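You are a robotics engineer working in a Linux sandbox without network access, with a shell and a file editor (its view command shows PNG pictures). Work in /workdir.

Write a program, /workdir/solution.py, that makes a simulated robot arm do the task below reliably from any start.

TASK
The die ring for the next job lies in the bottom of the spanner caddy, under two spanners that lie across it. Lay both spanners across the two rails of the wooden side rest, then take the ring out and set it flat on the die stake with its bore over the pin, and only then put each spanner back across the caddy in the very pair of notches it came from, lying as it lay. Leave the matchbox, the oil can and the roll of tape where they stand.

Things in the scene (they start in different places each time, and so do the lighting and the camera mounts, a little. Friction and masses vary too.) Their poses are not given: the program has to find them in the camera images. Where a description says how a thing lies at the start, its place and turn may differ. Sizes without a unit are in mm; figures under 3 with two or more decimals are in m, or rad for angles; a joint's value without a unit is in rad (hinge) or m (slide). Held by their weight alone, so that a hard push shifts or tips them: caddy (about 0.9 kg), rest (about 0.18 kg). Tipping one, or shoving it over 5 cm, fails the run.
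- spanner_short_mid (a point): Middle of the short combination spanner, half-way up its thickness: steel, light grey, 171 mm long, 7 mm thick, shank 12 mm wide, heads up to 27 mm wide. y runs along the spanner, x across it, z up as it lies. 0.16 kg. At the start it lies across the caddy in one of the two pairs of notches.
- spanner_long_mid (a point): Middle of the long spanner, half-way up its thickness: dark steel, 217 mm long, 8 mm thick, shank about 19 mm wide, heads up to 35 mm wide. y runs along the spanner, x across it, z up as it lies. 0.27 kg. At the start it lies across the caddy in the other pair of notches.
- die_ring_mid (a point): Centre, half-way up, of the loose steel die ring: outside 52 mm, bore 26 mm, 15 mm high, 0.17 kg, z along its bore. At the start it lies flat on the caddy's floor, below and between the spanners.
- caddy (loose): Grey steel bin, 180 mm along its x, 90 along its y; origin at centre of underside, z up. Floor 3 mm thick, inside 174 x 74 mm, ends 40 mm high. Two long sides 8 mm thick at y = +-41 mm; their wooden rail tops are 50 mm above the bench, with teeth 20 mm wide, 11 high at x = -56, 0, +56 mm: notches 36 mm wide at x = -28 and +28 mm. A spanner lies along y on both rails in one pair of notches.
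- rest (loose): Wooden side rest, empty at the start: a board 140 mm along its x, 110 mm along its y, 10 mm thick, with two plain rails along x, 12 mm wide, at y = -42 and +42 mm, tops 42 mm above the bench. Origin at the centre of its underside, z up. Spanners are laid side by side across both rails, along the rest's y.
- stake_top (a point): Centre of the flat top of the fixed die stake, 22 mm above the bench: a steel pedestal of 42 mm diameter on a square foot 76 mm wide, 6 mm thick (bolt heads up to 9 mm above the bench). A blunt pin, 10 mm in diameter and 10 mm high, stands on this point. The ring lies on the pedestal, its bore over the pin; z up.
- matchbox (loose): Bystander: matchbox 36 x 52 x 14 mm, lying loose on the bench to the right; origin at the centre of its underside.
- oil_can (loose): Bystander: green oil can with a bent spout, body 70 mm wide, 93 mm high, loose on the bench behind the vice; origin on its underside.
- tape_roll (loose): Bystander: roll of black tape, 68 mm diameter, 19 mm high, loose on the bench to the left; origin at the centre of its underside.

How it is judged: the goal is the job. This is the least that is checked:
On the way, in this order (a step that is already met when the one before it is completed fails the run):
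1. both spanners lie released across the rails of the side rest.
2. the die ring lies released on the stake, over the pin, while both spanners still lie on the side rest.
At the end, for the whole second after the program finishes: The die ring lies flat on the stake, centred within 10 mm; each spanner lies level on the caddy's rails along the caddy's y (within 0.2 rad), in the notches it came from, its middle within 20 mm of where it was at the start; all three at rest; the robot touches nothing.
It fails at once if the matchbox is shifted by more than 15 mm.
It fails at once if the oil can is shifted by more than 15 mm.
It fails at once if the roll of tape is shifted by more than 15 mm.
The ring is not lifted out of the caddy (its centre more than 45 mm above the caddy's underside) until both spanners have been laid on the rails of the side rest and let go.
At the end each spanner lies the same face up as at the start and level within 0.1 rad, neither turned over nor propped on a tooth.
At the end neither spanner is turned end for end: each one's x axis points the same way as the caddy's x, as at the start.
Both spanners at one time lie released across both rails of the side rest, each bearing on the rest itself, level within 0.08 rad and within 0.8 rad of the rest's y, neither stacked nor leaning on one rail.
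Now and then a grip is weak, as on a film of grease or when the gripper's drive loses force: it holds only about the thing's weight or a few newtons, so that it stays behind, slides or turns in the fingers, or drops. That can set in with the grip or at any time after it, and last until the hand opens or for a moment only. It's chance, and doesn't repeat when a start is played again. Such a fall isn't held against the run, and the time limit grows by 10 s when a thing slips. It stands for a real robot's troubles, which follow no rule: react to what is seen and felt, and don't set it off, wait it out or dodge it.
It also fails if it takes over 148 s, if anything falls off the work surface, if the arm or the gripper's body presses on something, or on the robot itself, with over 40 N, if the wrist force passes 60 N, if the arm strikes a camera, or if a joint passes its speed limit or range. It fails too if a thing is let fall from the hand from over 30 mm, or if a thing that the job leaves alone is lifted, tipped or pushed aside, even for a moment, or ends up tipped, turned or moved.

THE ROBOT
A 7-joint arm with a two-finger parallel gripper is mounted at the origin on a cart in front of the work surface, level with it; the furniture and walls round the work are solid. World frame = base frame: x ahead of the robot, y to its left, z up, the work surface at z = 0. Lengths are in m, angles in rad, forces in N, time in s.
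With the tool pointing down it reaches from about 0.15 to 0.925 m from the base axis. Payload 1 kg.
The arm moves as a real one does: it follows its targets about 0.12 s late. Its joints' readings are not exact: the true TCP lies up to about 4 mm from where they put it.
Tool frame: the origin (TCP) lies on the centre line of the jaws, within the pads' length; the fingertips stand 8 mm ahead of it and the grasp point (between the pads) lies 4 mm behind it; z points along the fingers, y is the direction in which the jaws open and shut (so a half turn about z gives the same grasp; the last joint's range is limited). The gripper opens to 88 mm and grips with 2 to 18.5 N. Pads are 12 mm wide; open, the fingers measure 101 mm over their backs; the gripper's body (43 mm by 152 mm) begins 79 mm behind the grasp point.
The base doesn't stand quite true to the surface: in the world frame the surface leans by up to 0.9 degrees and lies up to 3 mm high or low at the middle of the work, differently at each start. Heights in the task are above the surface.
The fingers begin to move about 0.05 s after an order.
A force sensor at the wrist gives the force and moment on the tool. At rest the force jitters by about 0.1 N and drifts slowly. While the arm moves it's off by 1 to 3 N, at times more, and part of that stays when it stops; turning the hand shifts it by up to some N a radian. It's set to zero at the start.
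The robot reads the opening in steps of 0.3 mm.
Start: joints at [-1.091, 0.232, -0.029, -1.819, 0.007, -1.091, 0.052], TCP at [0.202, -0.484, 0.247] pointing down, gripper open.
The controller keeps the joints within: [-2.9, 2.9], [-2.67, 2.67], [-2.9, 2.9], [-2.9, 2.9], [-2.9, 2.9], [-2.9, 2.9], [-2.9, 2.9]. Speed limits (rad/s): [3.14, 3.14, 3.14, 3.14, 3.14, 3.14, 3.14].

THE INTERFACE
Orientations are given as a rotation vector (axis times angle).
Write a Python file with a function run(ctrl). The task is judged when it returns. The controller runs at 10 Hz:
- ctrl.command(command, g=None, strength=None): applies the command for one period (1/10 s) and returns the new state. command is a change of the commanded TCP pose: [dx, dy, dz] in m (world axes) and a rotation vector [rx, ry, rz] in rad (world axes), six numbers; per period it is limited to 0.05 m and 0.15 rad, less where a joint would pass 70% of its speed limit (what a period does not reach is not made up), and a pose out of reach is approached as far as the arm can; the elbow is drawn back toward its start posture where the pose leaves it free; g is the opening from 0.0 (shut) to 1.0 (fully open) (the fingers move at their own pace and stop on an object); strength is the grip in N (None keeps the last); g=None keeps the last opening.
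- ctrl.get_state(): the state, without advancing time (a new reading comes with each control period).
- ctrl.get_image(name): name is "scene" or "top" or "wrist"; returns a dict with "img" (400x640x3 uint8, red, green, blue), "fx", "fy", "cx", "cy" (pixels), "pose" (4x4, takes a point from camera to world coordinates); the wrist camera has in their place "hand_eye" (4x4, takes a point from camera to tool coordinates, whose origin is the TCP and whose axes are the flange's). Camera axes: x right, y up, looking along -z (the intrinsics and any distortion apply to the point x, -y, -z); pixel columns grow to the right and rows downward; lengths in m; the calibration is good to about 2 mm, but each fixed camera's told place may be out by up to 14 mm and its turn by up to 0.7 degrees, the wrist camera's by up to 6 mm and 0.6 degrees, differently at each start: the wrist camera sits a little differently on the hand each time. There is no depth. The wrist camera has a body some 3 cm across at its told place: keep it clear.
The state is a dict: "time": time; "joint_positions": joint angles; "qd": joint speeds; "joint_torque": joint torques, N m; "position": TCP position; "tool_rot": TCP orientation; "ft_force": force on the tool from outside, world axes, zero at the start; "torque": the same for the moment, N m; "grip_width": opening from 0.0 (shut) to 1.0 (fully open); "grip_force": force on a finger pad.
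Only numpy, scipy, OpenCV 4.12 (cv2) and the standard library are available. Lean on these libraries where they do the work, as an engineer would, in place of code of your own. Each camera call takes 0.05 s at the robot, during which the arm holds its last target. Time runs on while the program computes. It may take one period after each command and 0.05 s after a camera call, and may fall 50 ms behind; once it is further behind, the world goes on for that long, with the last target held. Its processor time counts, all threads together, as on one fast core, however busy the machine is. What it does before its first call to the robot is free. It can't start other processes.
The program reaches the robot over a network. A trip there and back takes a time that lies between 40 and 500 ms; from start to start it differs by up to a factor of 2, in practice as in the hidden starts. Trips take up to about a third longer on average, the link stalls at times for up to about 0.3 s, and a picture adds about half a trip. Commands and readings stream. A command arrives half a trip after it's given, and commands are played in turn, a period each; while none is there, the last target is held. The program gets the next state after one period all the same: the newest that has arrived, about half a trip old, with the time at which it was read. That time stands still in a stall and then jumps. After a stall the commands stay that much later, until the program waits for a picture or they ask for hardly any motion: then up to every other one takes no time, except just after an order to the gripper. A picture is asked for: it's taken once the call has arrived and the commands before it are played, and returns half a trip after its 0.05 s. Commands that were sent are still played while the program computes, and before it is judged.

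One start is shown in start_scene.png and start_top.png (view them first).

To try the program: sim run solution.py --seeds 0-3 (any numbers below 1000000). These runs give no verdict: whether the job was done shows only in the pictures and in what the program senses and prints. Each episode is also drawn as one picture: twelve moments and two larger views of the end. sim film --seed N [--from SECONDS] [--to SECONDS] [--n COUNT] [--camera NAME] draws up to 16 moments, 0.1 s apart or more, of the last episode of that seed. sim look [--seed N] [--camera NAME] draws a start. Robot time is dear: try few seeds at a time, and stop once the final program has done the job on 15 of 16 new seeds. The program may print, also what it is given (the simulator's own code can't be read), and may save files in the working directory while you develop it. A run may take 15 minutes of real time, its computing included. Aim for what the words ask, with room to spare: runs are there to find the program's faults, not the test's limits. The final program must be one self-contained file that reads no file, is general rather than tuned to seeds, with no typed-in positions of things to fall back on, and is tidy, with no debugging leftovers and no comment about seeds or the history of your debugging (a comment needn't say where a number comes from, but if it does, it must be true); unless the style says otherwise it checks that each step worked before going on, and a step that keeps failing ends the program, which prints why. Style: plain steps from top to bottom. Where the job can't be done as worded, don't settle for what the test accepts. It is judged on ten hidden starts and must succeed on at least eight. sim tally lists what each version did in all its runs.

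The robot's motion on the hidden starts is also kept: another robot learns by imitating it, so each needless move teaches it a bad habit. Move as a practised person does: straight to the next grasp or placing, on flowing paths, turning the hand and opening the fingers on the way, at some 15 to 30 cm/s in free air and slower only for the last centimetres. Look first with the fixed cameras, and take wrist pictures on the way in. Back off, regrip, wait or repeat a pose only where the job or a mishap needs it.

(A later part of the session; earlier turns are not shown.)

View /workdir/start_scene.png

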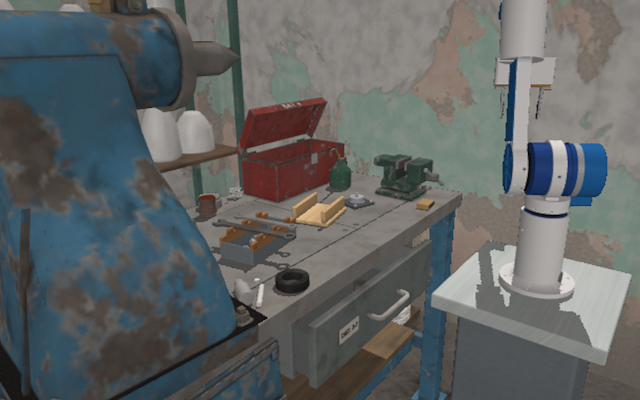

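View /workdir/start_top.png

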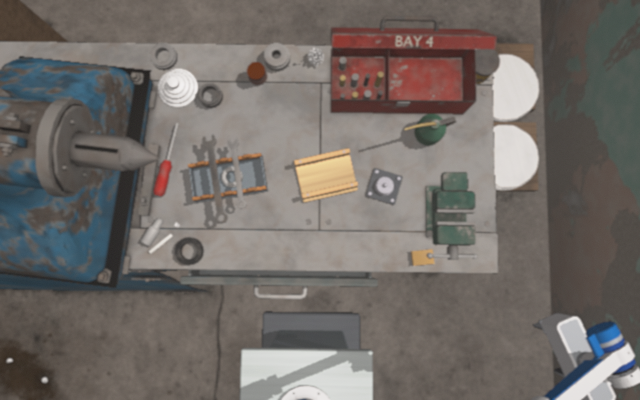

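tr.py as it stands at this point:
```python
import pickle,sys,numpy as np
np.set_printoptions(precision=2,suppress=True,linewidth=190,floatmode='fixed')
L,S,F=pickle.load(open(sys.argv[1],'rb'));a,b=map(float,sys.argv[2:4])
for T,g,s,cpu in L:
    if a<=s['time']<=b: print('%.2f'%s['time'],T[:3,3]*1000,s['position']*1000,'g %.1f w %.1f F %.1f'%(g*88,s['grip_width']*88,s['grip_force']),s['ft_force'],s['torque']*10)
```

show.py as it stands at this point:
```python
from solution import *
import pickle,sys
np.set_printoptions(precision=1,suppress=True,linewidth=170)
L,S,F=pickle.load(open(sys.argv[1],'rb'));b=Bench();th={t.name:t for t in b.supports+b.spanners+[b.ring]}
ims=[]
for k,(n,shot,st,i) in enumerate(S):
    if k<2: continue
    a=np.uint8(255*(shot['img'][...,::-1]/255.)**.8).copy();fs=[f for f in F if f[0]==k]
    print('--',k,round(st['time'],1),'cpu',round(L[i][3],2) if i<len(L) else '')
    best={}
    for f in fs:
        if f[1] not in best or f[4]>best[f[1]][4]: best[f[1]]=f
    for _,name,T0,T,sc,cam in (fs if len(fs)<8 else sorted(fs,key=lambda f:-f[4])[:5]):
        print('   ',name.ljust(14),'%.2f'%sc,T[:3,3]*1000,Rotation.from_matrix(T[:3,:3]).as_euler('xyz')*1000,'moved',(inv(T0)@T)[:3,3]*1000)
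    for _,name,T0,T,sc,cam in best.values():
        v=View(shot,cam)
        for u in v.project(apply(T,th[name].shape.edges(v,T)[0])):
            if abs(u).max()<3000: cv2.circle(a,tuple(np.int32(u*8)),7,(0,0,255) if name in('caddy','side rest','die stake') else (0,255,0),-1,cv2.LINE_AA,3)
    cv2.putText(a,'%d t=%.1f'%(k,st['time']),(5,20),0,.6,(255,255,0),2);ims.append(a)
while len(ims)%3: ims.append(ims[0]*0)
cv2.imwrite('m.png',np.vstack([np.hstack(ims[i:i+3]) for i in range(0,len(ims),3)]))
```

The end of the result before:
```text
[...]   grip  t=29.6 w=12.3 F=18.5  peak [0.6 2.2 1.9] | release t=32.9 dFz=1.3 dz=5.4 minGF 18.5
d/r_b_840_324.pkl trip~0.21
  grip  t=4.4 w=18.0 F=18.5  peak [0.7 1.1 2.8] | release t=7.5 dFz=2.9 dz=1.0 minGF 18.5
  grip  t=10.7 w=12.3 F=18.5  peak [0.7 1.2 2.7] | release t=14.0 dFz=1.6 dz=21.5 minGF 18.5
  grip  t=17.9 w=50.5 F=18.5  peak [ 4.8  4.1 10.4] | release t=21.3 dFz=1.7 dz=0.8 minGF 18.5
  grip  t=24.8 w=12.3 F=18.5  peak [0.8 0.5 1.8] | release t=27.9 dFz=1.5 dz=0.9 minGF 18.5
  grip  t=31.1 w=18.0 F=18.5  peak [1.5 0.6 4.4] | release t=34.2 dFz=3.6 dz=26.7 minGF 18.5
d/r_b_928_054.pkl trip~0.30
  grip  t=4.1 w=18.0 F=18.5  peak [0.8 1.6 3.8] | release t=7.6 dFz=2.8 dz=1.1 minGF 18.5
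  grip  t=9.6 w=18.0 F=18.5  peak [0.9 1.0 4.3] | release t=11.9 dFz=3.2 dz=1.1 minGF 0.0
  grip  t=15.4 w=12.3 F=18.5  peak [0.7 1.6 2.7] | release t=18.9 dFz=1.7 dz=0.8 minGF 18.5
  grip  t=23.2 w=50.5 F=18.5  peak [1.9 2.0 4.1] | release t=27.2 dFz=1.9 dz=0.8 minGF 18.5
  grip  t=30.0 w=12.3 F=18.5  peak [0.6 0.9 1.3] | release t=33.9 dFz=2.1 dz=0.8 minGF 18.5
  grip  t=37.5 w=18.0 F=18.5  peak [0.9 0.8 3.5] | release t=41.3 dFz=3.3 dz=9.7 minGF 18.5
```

```bash
cd /workdir; python3 tr.py d/r_b_734_184.pkl 5.5 12; python3 tr.py d/r_b_734_184.pkl 24.6 26.2; echo; python3 tr.py d/r_b_928_054.pkl 6.2 10.2;  python3 show.py d/r_b_928_054.pkl; cp m.png m1.png; python3 show.py d/r_b_734_184.pkl
```

View /workdir/m.png

View /workdir/m1.png

```text
5.56 [603.32 153.08  47.66] [603.58 152.87  47.60] g 0.0 w 18.0 F 18.5 [-0.30  0.74 -1.31] [0.82 1.82 0.34]
5.66 [600.90 153.79  53.32] [602.12 152.59  47.83] g 0.0 w 18.0 F 18.5 [-1.00  0.68 -3.33] [0.86 3.43 0.33]
5.76 [596.37 155.11  63.88] [600.09 153.08  53.25] g 0.0 w 18.0 F 18.5 [-0.82  1.64 -2.64] [1.21 3.24 0.57]
5.86 [591.88 155.11  74.44] [596.84 152.66  64.12] g 0.0 w 18.0 F 18.5 [-0.21  0.49 -2.23] [0.84 3.16 0.11]
5.95 [589.75 145.46  80.09] [593.39 152.94  73.79] g 0.0 w 18.0 F 18.5 [-1.96  1.44 -2.03] [1.44 3.04 0.54]
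6.06 [590.05 123.91  80.85] [590.76 144.89  80.23] g 0.0 w 18.0 F 18.5 [-1.13  1.96 -2.13] [1.59 3.25 0.62]
6.16 [590.81  97.24  80.85] [590.36 125.97  81.59] g 0.0 w 18.0 F 18.5 [-0.67  0.77 -1.72] [1.31 3.18 0.52]
6.25 [591.57  70.58  80.85] [590.76 101.88  81.60] g 0.0 w 18.0 F 18.5 [-1.07  0.38 -2.29] [0.89 3.21 0.25]
6.36 [592.33  43.91  80.85] [591.57  72.49  81.52] g 0.0 w 18.0 F 18.5 [ 0.85  0.14 -2.79] [0.96 3.13 0.35]
6.46 [593.09  17.25  80.85] [592.45  44.14  81.72] g 0.0 w 18.0 F 18.5 [-0.40  0.43 -3.12] [0.72 3.17 0.16]
6.56 [593.86  -9.41  80.85] [593.17  16.64  81.77] g 0.0 w 18.0 F 18.5 [-1.39  0.08 -1.97] [0.84 3.20 0.26]
6.66 [594.62 -36.08  80.85] [593.93  -9.92  81.73] g 0.0 w 18.0 F 18.5 [-1.41  1.45 -1.72] [1.02 3.00 0.33]
6.76 [595.38 -62.74  80.85] [594.62 -36.55  81.67] g 0.0 w 18.0 F 18.5 [-0.06  0.81 -2.06] [0.90 2.84 0.29]
6.85 [596.14 -89.41  80.85] [594.15 -60.99  80.95] g 0.0 w 18.0 F 18.5 [-0.49  1.33 -2.77] [0.99 3.38 0.31]
6.96 [ 596.90 -116.07   80.85] [594.27 -89.80  80.53] g 0.0 w 18.0 F 18.5 [-0.14  0.42 -2.48] [1.01 3.27 0.37]
7.05 [ 597.66 -142.74   80.85] [ 595.24 -114.15   81.32] g 0.0 w 18.0 F 18.5 [-0.17  1.45 -3.19] [0.92 3.26 0.09]
7.06 [ 598.28 -164.38   80.85] [ 595.36 -116.36   81.45] g 0.0 w 18.0 F 18.5 [ 0.06  1.24 -2.97] [0.93 3.13 0.19]
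7.06 [ 598.58 -174.75   80.85] [ 595.36 -116.36   81.45] g 0.0 w 18.0 F 18.5 [ 0.06  1.24 -2.97] [0.93 3.13 0.19]
7.36 [ 598.62 -176.07   80.85] [ 596.86 -165.06   82.23] g 0.0 w 18.0 F 18.5 [-0.44  0.37 -2.59] [0.82 3.18 0.17]
7.46 [ 598.62 -176.07   80.85] [ 597.82 -166.95   81.77] g 0.0 w 18.0 F 18.5 [-0.32  1.58 -3.16] [1.50 3.05 0.48]
7.97 [ 598.62 -176.07   80.85] [ 598.56 -176.40   81.16] g 0.0 w 18.0 F 18.5 [-0.50  0.84 -2.84] [1.09 3.17 0.30]
8.07 [ 599.20 -176.24   80.10] [ 598.81 -176.34   80.99] g 0.0 w 18.0 F 18.5 [-0.46  0.61 -2.76] [1.00 3.12 0.28]
8.16 [ 603.57 -177.50   74.50] [ 600.33 -176.90   79.56] g 0.0 w 18.0 F 18.5 [-0.48  0.54 -2.39] [1.11 3.11 0.28]
8.27 [ 611.73 -179.85   64.05] [ 605.73 -178.57   73.28] g 0.0 w 18.0 F 18.5 [-0.60  0.97 -2.45] [1.14 3.12 0.27]
8.36 [ 619.88 -182.21   53.24] [ 612.58 -180.52   64.05] g 0.0 w 18.0 F 18.5 [-0.46  0.90 -2.77] [1.06 3.09 0.37]
8.46 [ 624.25 -183.47   44.98] [ 619.60 -182.35   53.26] g 0.0 w 18.0 F 18.5 [-0.74  0.50 -2.63] [1.01 3.04 0.26]
8.57 [ 624.84 -183.64   39.25] [ 623.72 -183.34   44.22] g 0.0 w 18.0 F 18.5 [-0.36  0.22 -3.08] [1.03 2.95 0.27]
8.67 [ 624.84 -183.64   34.27] [ 628.07 -184.80   42.26] g 0.0 w 18.0 F 18.5 [-2.69  1.90 10.80] [-0.70 -1.97  0.43]
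8.76 [ 624.84 -183.64   31.61] [ 631.63 -186.09   42.22] g 0.0 w 18.0 F 18.5 [-4.22  1.82 18.19] [-1.73 -4.78  0.48]
8.86 [ 625.07 -183.73   32.46] [ 633.46 -186.77   42.23] g 0.0 w 18.0 F 18.5 [-4.68  2.45 18.90] [-1.81 -5.33  0.61]
8.96 [ 626.45 -184.22   37.43] [ 633.53 -186.78   42.30] g 0.0 w 18.0 F 18.5 [-1.99  1.03 13.27] [-2.43 -5.21  0.12]
9.07 [ 627.84 -184.71   42.41] [ 632.14 -186.53   42.43] g 0.0 w 18.0 F 18.5 [0.60 0.76 1.63] [-0.15 -0.84  0.41]
9.15 [ 628.07 -184.80   43.26] [ 629.91 -186.17   42.44] g 36.2 w 18.0 F 18.5 [-0.04  0.52 -1.02] [0.24 1.73 0.14]
9.27 [ 628.07 -184.80   43.26] [ 628.92 -184.99   42.76] g 36.2 w 25.6 F 0.0 [-0.26  0.84 -0.01] [0.47 1.36 0.26]
9.37 [ 628.07 -184.80   43.26] [ 628.22 -184.86   42.90] g 36.2 w 34.9 F 0.0 [-0.56  0.82  0.18] [0.40 1.26 0.21]
9.47 [ 628.07 -184.80   43.26] [ 627.49 -184.87   42.79] g 36.2 w 35.9 F 0.0 [-0.51  0.87 -0.08] [0.47 1.35 0.19]
9.56 [ 627.78 -184.70   43.93] [ 627.34 -184.91   43.03] g 36.2 w 36.2 F 0.0 [-0.66  0.70  0.04] [0.32 1.20 0.41]
9.66 [ 625.49 -183.90   49.22] [ 626.94 -184.78   44.84] g 36.2 w 36.2 F 0.0 [-0.54  0.97 -0.67] [0.36 1.30 0.27]
9.77 [ 620.70 -182.25   60.26] [ 625.32 -184.29   52.19] g 36.2 w 36.2 F 0.0 [ 0.31  0.99 -0.14] [0.23 1.20 0.30]
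9.86 [ 614.81 -180.21   73.85] [ 620.58 -183.72   62.29] g 36.2 w 36.2 F 0.0 [-0.01  0.52  0.11] [0.43 1.25 0.21]
9.97 [ 610.02 -178.55   84.89] [ 614.61 -181.79   76.23] g 36.2 w 36.2 F 0.0 [-1.41  1.21  0.14] [0.46 1.32 0.30]
10.07 [ 607.73 -177.76   90.18] [ 610.76 -179.94   86.35] g 36.2 w 36.2 F 0.0 [-0.36  0.63  0.25] [0.38 1.29 0.22]
10.16 [ 607.43 -177.66   90.85] [ 608.86 -178.79   90.76] g 36.2 w 36.2 F 0.0 [-0.13  0.74 -0.14] [0.43 1.20 0.26]
10.26 [ 607.43 -177.66   90.85] [ 608.38 -177.06   91.31] g 36.2 w 36.2 F 0.0 [-0.14  0.88  0.20] [0.58 1.28 0.26]
10.52 [ 607.43 -177.66   90.85] [ 607.03 -177.57   91.23] g 36.2 w 36.2 F 0.0 [-0.26  0.81  0.09] [0.47 1.23 0.22]
10.63 [ 607.89 -177.94   90.23] [ 607.02 -177.73   91.10] g 36.2 w 36.2 F 0.0 [-0.47  0.87 -0.14] [0.40 1.37 0.11]
10.73 [ 610.88 -179.73   85.86] [ 608.45 -178.50   89.72] g 36.2 w 36.2 F 0.0 [-0.59  0.90  0.04] [0.36 1.27 0.36]
10.83 [ 615.97 -182.25   76.48] [ 612.24 -179.45   84.63] g 36.2 w 36.2 F 0.0 [-0.42  1.17 -0.53] [0.49 1.28 0.19]
10.93 [ 621.49 -184.30   63.86] [ 617.57 -181.61   75.04] g 36.2 w 36.2 F 0.0 [-0.13  0.66  0.05] [0.52 1.25 0.26]
11.03 [ 627.72 -186.46   49.09] [ 622.30 -184.47   63.10] g 36.2 w 36.2 F 0.0 [-0.47  1.27  0.48] [0.48 1.23 0.21]
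11.13 [ 632.78 -188.22   37.10] [ 627.74 -187.68   47.78] g 36.2 w 36.2 F 0.0 [-0.96 -0.29 -0.49] [0.25 1.10 0.20]
11.23 [ 635.20 -189.06   31.36] [ 631.84 -189.23   36.75] g 36.2 w 36.2 F 0.0 [-0.67  1.29  0.16] [0.48 1.24 0.19]
11.32 [ 635.51 -189.17   30.63] [ 634.00 -189.77   31.80] g 0.0 w 36.2 F 0.0 [-1.11  0.74  0.22] [0.38 1.27 0.16]
11.43 [ 635.51 -189.17   30.63] [ 635.10 -189.84   30.95] g 0.0 w 29.9 F 0.0 [-0.41  1.15  0.04] [0.55 1.40 0.28]
11.53 [ 635.51 -189.17   30.63] [ 635.52 -189.53   31.22] g 0.0 w 17.3 F 18.5 [-0.07  0.65 -0.94] [0.51 1.52 0.31]
11.62 [ 635.51 -189.17   30.63] [ 635.47 -189.54   31.21] g 0.0 w 17.3 F 18.5 [-0.40  0.57 -0.61] [0.55 1.71 0.21]
11.73 [ 635.21 -189.06   31.34] [ 635.39 -189.48   31.23] g 0.0 w 17.3 F 18.5 [-0.26  0.69 -1.51] [0.62 1.95 0.23]
11.83 [ 632.86 -188.24   36.92] [ 634.19 -189.07   31.65] g 0.0 w 17.3 F 18.5 [-0.12  0.70 -2.94] [1.00 3.05 0.10]
11.93 [ 627.95 -186.54   48.56] [ 631.57 -188.04   37.75] g 0.0 w 17.3 F 18.5 [-0.34  0.38 -3.38] [0.96 3.03 0.14]
24.69 [595.21 188.45  62.45] [594.81 187.50  74.73] g 72.0 w 72.2 F 0.0 [-0.47  0.45  0.43] [0.20 0.67 0.24]
24.79 [598.27 187.69  46.89] [596.08 188.62  60.58] g 72.0 w 72.2 F 0.0 [-0.81  0.45  0.23] [0.14 0.74 0.31]
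24.89 [601.33 186.92  31.33] [598.70 188.03  45.06] g 72.0 w 72.2 F 0.0 [-0.21 -0.08 -0.41] [0.13 0.54 0.31]
24.98 [603.81 186.29  18.70] [600.99 186.91  31.19] g 72.0 w 72.2 F 0.0 [-0.36  0.31  0.35] [0.02 0.65 0.37]
25.09 [605.00 185.99  12.65] [602.66 185.61  18.36] g 72.0 w 72.2 F 0.0 [-0.79  0.69  0.03] [0.13 0.71 0.17]
25.18 [605.15 185.96  11.88] [603.40 185.05  13.19] g 0.0 w 72.2 F 4.6 [-4.10  1.16  8.56] [1.21 4.24 0.43]
25.29 [605.15 185.96  11.88] [605.17 185.48  13.36] g 0.0 w 64.5 F 1.8 [-1.17  0.51  3.51] [-1.05  0.54  0.12]
25.38 [605.15 185.96  11.88] [605.79 185.06  13.36] g 0.0 w 50.9 F 21.2 [-1.25  0.50  4.30] [-0.70  0.67  0.20]
25.49 [605.15 185.96  11.88] [605.84 185.08  13.33] g 0.0 w 50.9 F 21.3 [-2.42 -0.01  6.61] [-1.79  1.76 -0.08]
25.58 [605.01 185.99  12.60] [605.86 185.10  13.33] g 0.0 w 50.9 F 21.3 [-2.90  0.02  7.29] [-1.98  2.41 -0.21]
25.69 [603.89 186.27  18.29] [605.35 185.24  13.76] g 0.0 w 50.9 F 18.5 [ 0.20  1.08 -1.08] [0.43 0.14 0.40]
25.78 [601.56 186.86  30.17] [602.78 185.21  17.81] g 0.0 w 50.9 F 18.5 [-1.22  0.46 -1.96] [0.28 1.36 0.37]
25.89 [598.68 187.58  44.79] [600.58 186.10  30.86] g 0.0 w 50.9 F 18.5 [-0.23  1.64 -2.21] [0.31 1.16 0.10]
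25.99 [595.81 188.31  59.42] [598.30 188.02  46.24] g 0.0 w 50.9 F 18.5 [-0.60 -0.17 -2.70] [0.26 1.10 0.19]
26.09 [592.93 189.03  74.05] [595.47 189.15  61.50] g 0.0 w 50.9 F 18.5 [-1.40  0.73 -1.99] [0.14 1.13 0.24]
26.19 [590.09 188.32  85.93] [592.59 188.52  75.60] g 0.0 w 50.9 F 18.5 [-1.30  0.79 -1.47] [-0.09  1.49  0.26]

6.20 [553.17 203.79  82.80] [551.06 190.87  84.05] g 0.0 w 18.0 F 18.5 [-0.52 -0.66 -2.94] [0.08 3.43 0.08]
6.30 [553.30 205.10  82.80] [551.99 201.82  83.92] g 0.0 w 18.0 F 18.5 [-1.36  0.19 -2.96] [ 0.06  3.49 -0.07]
6.40 [553.30 205.10  82.80] [552.44 203.95  83.63] g 0.0 w 18.0 F 18.5 [-0.84 -0.73 -3.61] [-0.39  3.59 -0.19]
6.67 [553.30 205.10  82.80] [553.28 203.51  83.56] g 0.0 w 18.0 F 18.5 [-0.69 -1.05 -3.43] [-0.49  3.45 -0.19]
6.77 [553.98 205.24  81.97] [553.59 203.37  83.33] g 0.0 w 18.0 F 18.5 [-0.85 -0.91 -3.29] [-0.61  3.51 -0.27]
6.86 [558.70 206.19  76.25] [554.92 204.01  81.83] g 0.0 w 18.0 F 18.5 [-1.07 -1.31 -2.89] [-0.63  3.73 -0.20]
6.97 [565.90 207.65  67.14] [560.04 205.69  75.79] g 0.0 w 18.0 F 18.5 [-1.50 -1.60 -2.70] [-0.54  3.54 -0.25]
7.07 [570.62 208.60  58.75] [565.63 207.05  68.11] g 0.0 w 18.0 F 18.5 [-0.55 -0.85 -3.11] [-0.48  3.29 -0.10]
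7.17 [571.31 208.74  52.94] [570.02 207.97  58.95] g 0.0 w 18.0 F 18.5 [-0.09 -0.46 -3.39] [-0.38  3.39 -0.10]
7.28 [571.31 208.74  47.97] [571.35 208.21  52.90] g 0.0 w 18.0 F 18.5 [-0.87 -0.46 -3.50] [-0.56  3.72 -0.23]
7.37 [571.31 208.74  45.30] [572.34 208.81  49.38] g 0.0 w 18.0 F 18.5 [-0.71 -0.75 -3.52] [-0.30  3.48 -0.19]
7.47 [571.31 208.74  44.94] [572.09 208.72  46.58] g 0.0 w 18.0 F 18.5 [-0.74 -0.91 -3.10] [-0.58  3.72 -0.14]
7.58 [571.31 208.74  44.94] [571.81 208.53  45.80] g 36.2 w 18.0 F 18.5 [-0.68 -0.88 -3.48] [-0.58  3.48 -0.24]
7.67 [571.31 208.74  44.94] [572.24 208.53  45.96] g 36.2 w 24.3 F 0.0 [-0.85 -1.04 -0.72] [-0.30  1.51 -0.28]
7.78 [571.31 208.74  44.94] [572.44 208.39  46.04] g 36.2 w 34.6 F 0.0 [-0.97 -0.74 -0.29] [-0.16  1.23 -0.24]
7.87 [571.31 208.74  44.94] [572.40 208.64  45.93] g 36.2 w 35.9 F 0.0 [-0.82 -0.55 -0.58] [-0.25  1.42 -0.16]
7.97 [571.01 208.70  45.62] [572.17 208.68  45.73] g 36.2 w 36.2 F 0.0 [-0.86 -0.78 -0.35] [-0.23  1.51 -0.17]
8.07 [568.67 208.42  50.93] [571.02 208.17  46.24] g 36.2 w 36.2 F 0.0 [-0.69 -0.85 -0.30] [-0.31  1.35 -0.27]
8.18 [563.79 207.84  62.04] [567.67 208.47  51.81] g 36.2 w 36.2 F 0.0 [-0.30 -0.53 -0.58] [-0.18  1.43 -0.06]
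8.27 [557.78 207.12  75.71] [563.68 207.57  61.91] g 36.2 w 36.2 F 0.0 [-0.63 -0.90 -0.80] [-0.29  1.38 -0.22]
8.38 [552.90 206.54  86.81] [558.17 206.77  76.37] g 36.2 w 36.2 F 0.0 [-0.81 -0.23  0.21] [-0.21  1.26 -0.23]
8.47 [550.57 206.26  92.13] [553.93 206.54  87.10] g 36.2 w 36.2 F 0.0 [-1.13 -0.77 -0.07] [-0.23  1.31 -0.26]
8.57 [550.27 206.23  92.80] [551.52 206.47  92.34] g 36.2 w 36.2 F 0.0 [-1.07 -1.08 -0.56] [-0.04  1.46 -0.08]
8.67 [550.27 206.23  92.80] [550.63 206.26  93.24] g 36.2 w 36.2 F 0.0 [-0.92 -0.79 -0.45] [-0.14  1.47 -0.21]
8.95 [550.27 206.23  92.80] [550.38 205.31  93.09] g 36.2 w 36.2 F 0.0 [-0.88 -0.99 -0.49] [-0.19  1.48 -0.20]
9.05 [550.18 206.18  92.18] [550.25 205.56  93.00] g 36.2 w 36.2 F 0.0 [-0.69 -0.96 -0.54] [-0.23  1.31 -0.24]
9.14 [550.05 205.93  87.65] [550.53 205.76  92.55] g 36.2 w 36.2 F 0.0 [-0.72 -1.20 -0.37] [-0.37  1.20 -0.30]
9.24 [552.50 205.93  77.31] [551.18 206.52  87.63] g 36.2 w 36.2 F 0.0 [-0.45 -0.72 -0.68] [-0.13  1.41 -0.19]
9.35 [557.97 206.42  64.20] [553.70 205.42  76.19] g 36.2 w 36.2 F 0.0 [-0.61 -0.81  0.10] [-0.22  1.39 -0.31]
9.45 [563.52 206.96  51.70] [557.31 204.87  63.19] g 36.2 w 36.2 F 0.0 [-0.97 -0.70 -0.45] [-0.13  1.52 -0.24]
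9.55 [566.50 207.25  45.01] [562.20 205.87  52.06] g 36.2 w 36.2 F 0.0 [-0.30 -1.35 -0.18] [-0.11  1.44 -0.09]
9.64 [566.90 207.29  44.11] [565.07 206.17  45.96] g 0.0 w 36.2 F 0.0 [-0.82 -0.80 -0.69] [-0.11  1.45 -0.18]
9.74 [566.90 207.29  44.11] [566.40 206.27  44.34] g 0.0 w 30.9 F 0.0 [-0.84 -0.83 -0.26] [-0.28  1.37 -0.15]
9.84 [566.90 207.29  44.11] [566.82 206.52  44.44] g 0.0 w 18.0 F 18.5 [-1.14 -1.11 -0.26] [-0.36  1.88 -0.21]
9.95 [566.90 207.29  44.11] [566.83 206.53  44.44] g 0.0 w 18.0 F 18.5 [-1.55 -1.35  0.13] [-0.67  2.04 -0.45]
10.04 [566.51 207.25  44.97] [566.84 206.53  44.44] g 0.0 w 18.0 F 18.5 [-1.49 -1.18  0.03] [-0.72  2.23 -0.41]
10.15 [563.64 206.97  51.42] [565.81 206.72  45.24] g 0.0 w 18.0 F 18.5 [-0.96 -1.01 -4.12] [-0.56  3.66 -0.48]
-- 2 2.9 cpu 0.26
    caddy          0.68 [ 533.4 -153.6    0.3] [    6.3     1.5 -1565.7] moved [-0.4  0.4 -1.2]
    long spanner   0.78 [ 534.2 -127.6   54.3] [    6.1     1.6 -1568.2] moved [-0.5  0.3 -0. ]
    short spanner  0.78 [ 537.7 -183.2   53.8] [    6.2     1.3 -1535.1] moved [ 0.1  0.5 -0. ]
    long spanner   0.30 [ 558.6 -192.3   54.4] [    6.1     2.1 -1660. ] moved [-0.5  0.4 -0. ]
    short spanner  0.56 [ 517.1 -126.1   53.8] [    6.4     1.6 -1565.3] moved [-0.5  0.2  0. ]
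-- 3 6.6 cpu 0.08
    long spanner   0.85 [549.9 203.2  82.7] [   49.6    -0.8 -1415.8] moved [ 0.5 -0.6  0.3]
    long spanner   0.84 [549.5 203.2  88.1] [   -0.1    -0.3 -1416.5] moved [ 0.4 -1.1 -0.3]
    side rest      0.44 [565.  193.6   3.8] [    1.8    -0.2 -1297.8] moved [-1.3  0.5 -3. ]
-- 4 8.8 cpu 0.05
    side rest      0.62 [565.9 195.9  -4.5] [    4.7    -0.3 -1288.5] moved [-0.   0.1 -0.3]
    long spanner   0.79 [564.5 207.   49.6] [    1.3     0.2 -1473.9] moved [-0.1  0.4 -0.2]
-- 5 10.9 cpu 0.06
    long spanner   0.84 [552.4 207.9  78.4] [   34.2    -1.  -1433.2] moved [ 0.6  0.6 -0.9]
    long spanner   0.75 [548.6 208.5  87.8] [    3.9    -0.5 -1442.9] moved [-0.4  0.  -0.2]
    side rest      0.63 [565.8 195.9  -4.8] [   -0.1    -0.5 -1287. ] moved [ 0.  -0.1 -0.3]
-- 6 13.2 cpu 0.04
    side rest      0.62 [565.6 196.   -4.6] [    1.5    -0.1 -1287.4] moved [-0.2 -0.2  0.3]
    long spanner   0.82 [571.  211.1  41.2] [    0.5    -0.5 -1434.9] moved [-0.4  0.4  0. ]
-- 7 17.9 cpu 0.06
    short spanner  0.75 [554.8 163.   82.6] [   25.7     0.8 -1434. ] moved [-0.1 -0.7  0.5]
    short spanner  0.74 [553.3 163.   87.9] [    2.1     0.5 -1437. ] moved [-0.3 -0.1 -0.1]
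    side rest      0.61 [566.6 195.7  -4.3] [    1.7     0.9 -1284.9] moved [ 0.5 -0.2  0.3]
-- 8 20.2 cpu 0.05
    side rest      0.61 [566.1 195.7  -4.2] [    0.8     1.2 -1285.1] moved [-0.1 -0.4  0. ]
    short spanner  0.72 [576.3 166.5  41.2] [    1.7     1.2 -1437. ] moved [ 0.4  1.1 -0. ]
    long spanner   0.79 [572.1 211.3  41.2] [    1.     -0.3 -1432.3] moved [ 0.  -0.9  0. ]
-- 9 22.1 cpu 0.21
    caddy          0.77 [ 533.  -152.5   -0.8] [    6.1     0.1 -1565.6] moved [-0.1  0.1 -1. ]
    die ring       0.78 [ 532.1 -150.9   10.9] [    6.4     1.5 -1565.7] moved [ 0.2 -0.2  0.1]
-- 10 26.0 cpu 0.04
    die ring       0.80 [401.1 134.2  90.5] [  -85.3     1.7 -1565.2] moved [0.4 0.3 0.6]
    die ring       0.72 [401.  135.2  90.9] [    1.8     0.6 -1565.1] moved [ 0.4  0.3 -0.1]
    die stake      0.84 [424.5 138.8  -3.8] [   1.1   -1.1 -210.4] moved [-0.3  0.8 -4. ]
-- 11 28.6 cpu 0.03
    die stake      0.82 [424.9 138.8  -5.2] [   0.3    0.2 -207.7] moved [-0.6  0.1 -1.5]
    die ring       0.87 [423.5 137.4  26. ] [    0.3     0.1 -1564.4] moved [0.4 0.  0.2]
-- 12 32.8 cpu 0.05
    short spanner  0.73 [ 523.5 -181.8   84.2] [   25.6    -0.3 -1527.5] moved [-0.  -0.9  1.2]
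    short spanner  0.77 [ 522.6 -181.7   87. ] [    7.4    -0.2 -1529.2] moved [-0.2  0.4  0.1]
    caddy          0.72 [ 533.7 -152.3    0.2] [    2.4    -0.5 -1565.7] moved [-0.2  0.3 -0.6]
-- 13 35.2 cpu 0.04
    caddy          0.68 [ 532.7 -153.2   -0.2] [    3.2    -0.4 -1563.6] moved [-0.   0.5 -0.4]
    short spanner  0.80 [ 538.  -182.1   53.7] [    2.3    -0.6 -1535.4] moved [ 0.4 -0.3 -0. ]
-- 14 40.2 cpu 0.08
    long spanner   0.85 [ 516.3 -128.6   83.5] [   78.9    -1.4 -1561.9] moved [-0.1 -0.7  1.4]
    long spanner   0.83 [ 517.2 -128.5   88.3] [    4.7    -1.4 -1563.3] moved [ 0.8 -1.   0.1]
    caddy          0.65 [ 533.4 -152.5   -0.8] [    2.7     0.4 -1563.4] moved [ 0.3  0.2 -0.6]
-- 15 42.5 cpu 
    caddy          0.62 [ 532.3 -153.4   -1.2] [    1.9     0.1 -1568.6] moved [-0.2  0.3 -0.4]
    long spanner   0.85 [ 533.1 -127.8   53.3] [    3.3     0.4 -1567.8] moved [-0.3 -0.3  0.1]
    short spanner  0.80 [ 537.4 -182.3   53.6] [    2.3    -0.7 -1539.2] moved [ 0.2 -0.6 -0.1]
-- 2 4.0 cpu 0.21
    caddy          0.68 [606.6 181.4  -1.7] [   -0.5    -0.2 -1819.3] moved [-0.1 -0.3 -0.2]
    long spanner   0.40 [592.6 214.5  52.3] [   -0.6    -0.2 -1822.9] moved [ 0.1  0.3 -0. ]
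    short spanner  0.47 [619.2 148.5  51.8] [   -0.6    -0.2 -1857.2] moved [-0.  -0.7 -0. ]
    long spanner   0.67 [601.3 153.7  52.4] [    0.1    -0.2 -1855.3] moved [-0.7  1.7  0. ]
    short spanner  0.80 [612.9 210.1  51.8] [   -0.2    -0.2 -1816. ] moved [-0.6  0.  -0. ]
-- 3 7.8 cpu 0.06
    long spanner   0.86 [ 596.  -175.7   85. ] [   20.3     0.1 -1888. ] moved [ 0.2 -1.   0.1]
    long spanner   0.85 [ 596.2 -175.7   86. ] [    0.7    -0.1 -1889.1] moved [0.1 0.2 0.1]
    side rest      0.36 [ 631.3 -178.5  -10. ] [    0.4    -0.1 -1758.1] moved [-0.6  0.5 -1.8]
-- 4 10.4 cpu 0.05
    side rest      0.41 [ 628.4 -179.    -3.5] [    0.5     0.7 -1757.7] moved [ 1.  -0.3  0.9]
    long spanner   0.73 [ 633.2 -188.4   36.1] [    0.8    -0.  -1905.1] moved [ 0.3 -1.   0.1]
-- 5 12.7 cpu 0.06
    long spanner   0.69 [ 599.  -179.2   71.4] [  224.5    -2.4 -1893.8] moved [ 0.5 -0.8  1.8]
    long spanner   0.62 [ 600.4 -177.1   85.6] [   -0.3     0.3 -1906.4] moved [ 0.1 -0.5 -0.2]
    side rest      0.62 [ 627.5 -179.8    0.8] [    1.2     0.2 -1754.5] moved [-0.  -0.2  0.3]
-- 6 15.1 cpu 0.05
    side rest      0.60 [ 627.4 -179.7    1. ] [    1.9     0.7 -1753.6] moved [-0.1 -0.1  0.2]
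    long spanner   0.80 [ 611.8 -185.7   46.7] [    1.3     0.3 -1905. ] moved [-0.2  0.  -0. ]
-- 7 19.9 cpu 0.05
    short spanner  0.72 [ 623.3 -139.7   76. ] [  196.2    -0.2 -1900.1] moved [0.3 0.  1. ]
    short spanner  0.73 [ 623.6 -139.5   86.2] [    2.7     1.1 -1905.3] moved [ 1.  -1.1 -0. ]
    side rest      0.62 [ 627.5 -179.     0.1] [    2.6    -0.4 -1752.5] moved [ 0.3 -0.   0.6]
-- 8 22.1 cpu 0.04
    side rest      0.60 [ 627.  -178.9    1.1] [    0.9    -1.  -1756.6] moved [-0.1 -0.1 -0.5]
    short spanner  0.82 [ 642.1 -144.8   45.6] [    2.9     0.  -1903.2] moved [-0.2 -0.4 -0. ]
    long spanner   0.77 [ 610.5 -185.1   46.7] [    1.4     0.2 -1906.7] moved [-0.2  0.6 -0.1]
-- 9 24.1 cpu 0.15
    caddy          0.77 [605.9 182.7  -2.1] [    7.6    -0.3 -1817. ] moved [-0.1  0.5 -0.4]
    die ring       0.81 [605.7 185.8   8.9] [   -0.5    -0.1 -1819.3] moved [0.9 0.1 0.1]
-- 10 27.7 cpu 0.05
    die ring       0.72 [491.8 -59.   87.8] [    2.9     0.5 -1818.1] moved [-0.1  0.1  1.5]
    die ring       0.71 [492.2 -58.8  88.6] [    0.1    -0.4 -1818.1] moved [0.7 0.5 0.3]
    die stake      0.89 [519.3 -68.1  -1.2] [   0.7   -1.3 -451. ] moved [0.2 0.2 0.4]
-- 11 30.2 cpu 0.03
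    die stake      0.76 [519.3 -68.3  -0.8] [  -0.4   -0.4 -452.5] moved [ 0.1 -0.2  0.5]
    die ring       0.77 [521.1 -67.7  28.1] [   -0.2     0.  -1818.8] moved [ 0.2  0.7 -0.1]
-- 12 34.1 cpu 0.09
    short spanner  0.79 [597.1 212.7  78.2] [  123.1    -0.7 -1821.3] moved [-0.5 -0.2  0.4]
    short spanner  0.75 [596.7 212.9  85.7] [    9.7    -1.3 -1823.1] moved [ 0.3 -0.5 -0. ]
    caddy          0.72 [606.2 181.8  -2.4] [    1.9    -0.1 -1818.3] moved [-0.2  0.  -0.3]
-- 13 36.4 cpu 0.04
    caddy          0.66 [605.9 182.2  -2.5] [    3.3     1.  -1817.9] moved [-0.4  0.1 -0.1]
    short spanner  0.76 [611.2 210.1  51.2] [    2.     -0.1 -1817. ] moved [-0.  -0.   0.1]
-- 14 41.2 cpu 0.08
    long spanner   0.81 [588.2 156.2  82.4] [   25.6    -0.1 -1854.5] moved [-0.3 -1.6  1.4]
    long spanner   0.78 [586.7 157.   86. ] [    5.      0.3 -1860.1] moved [-0.7  0.7  0.1]
    caddy          0.62 [607.3 182.5  -2.2] [    2.      0.8 -1816.9] moved [ 0.4 -0.2  0.3]
-- 15 43.5 cpu 
    caddy          0.62 [606.9 182.2  -2.1] [    1.3     0.2 -1814.9] moved [0.5 0.2 0.1]
    long spanner   0.75 [603.6 154.4  51.8] [    2.5     0.9 -1854.3] moved [ 0.  -0.3  0. ]
    short spanner  0.85 [612.8 210.2  51.1] [    1.9    -0.  -1815.7] moved [-0.5 -0.5 -0.1]
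```

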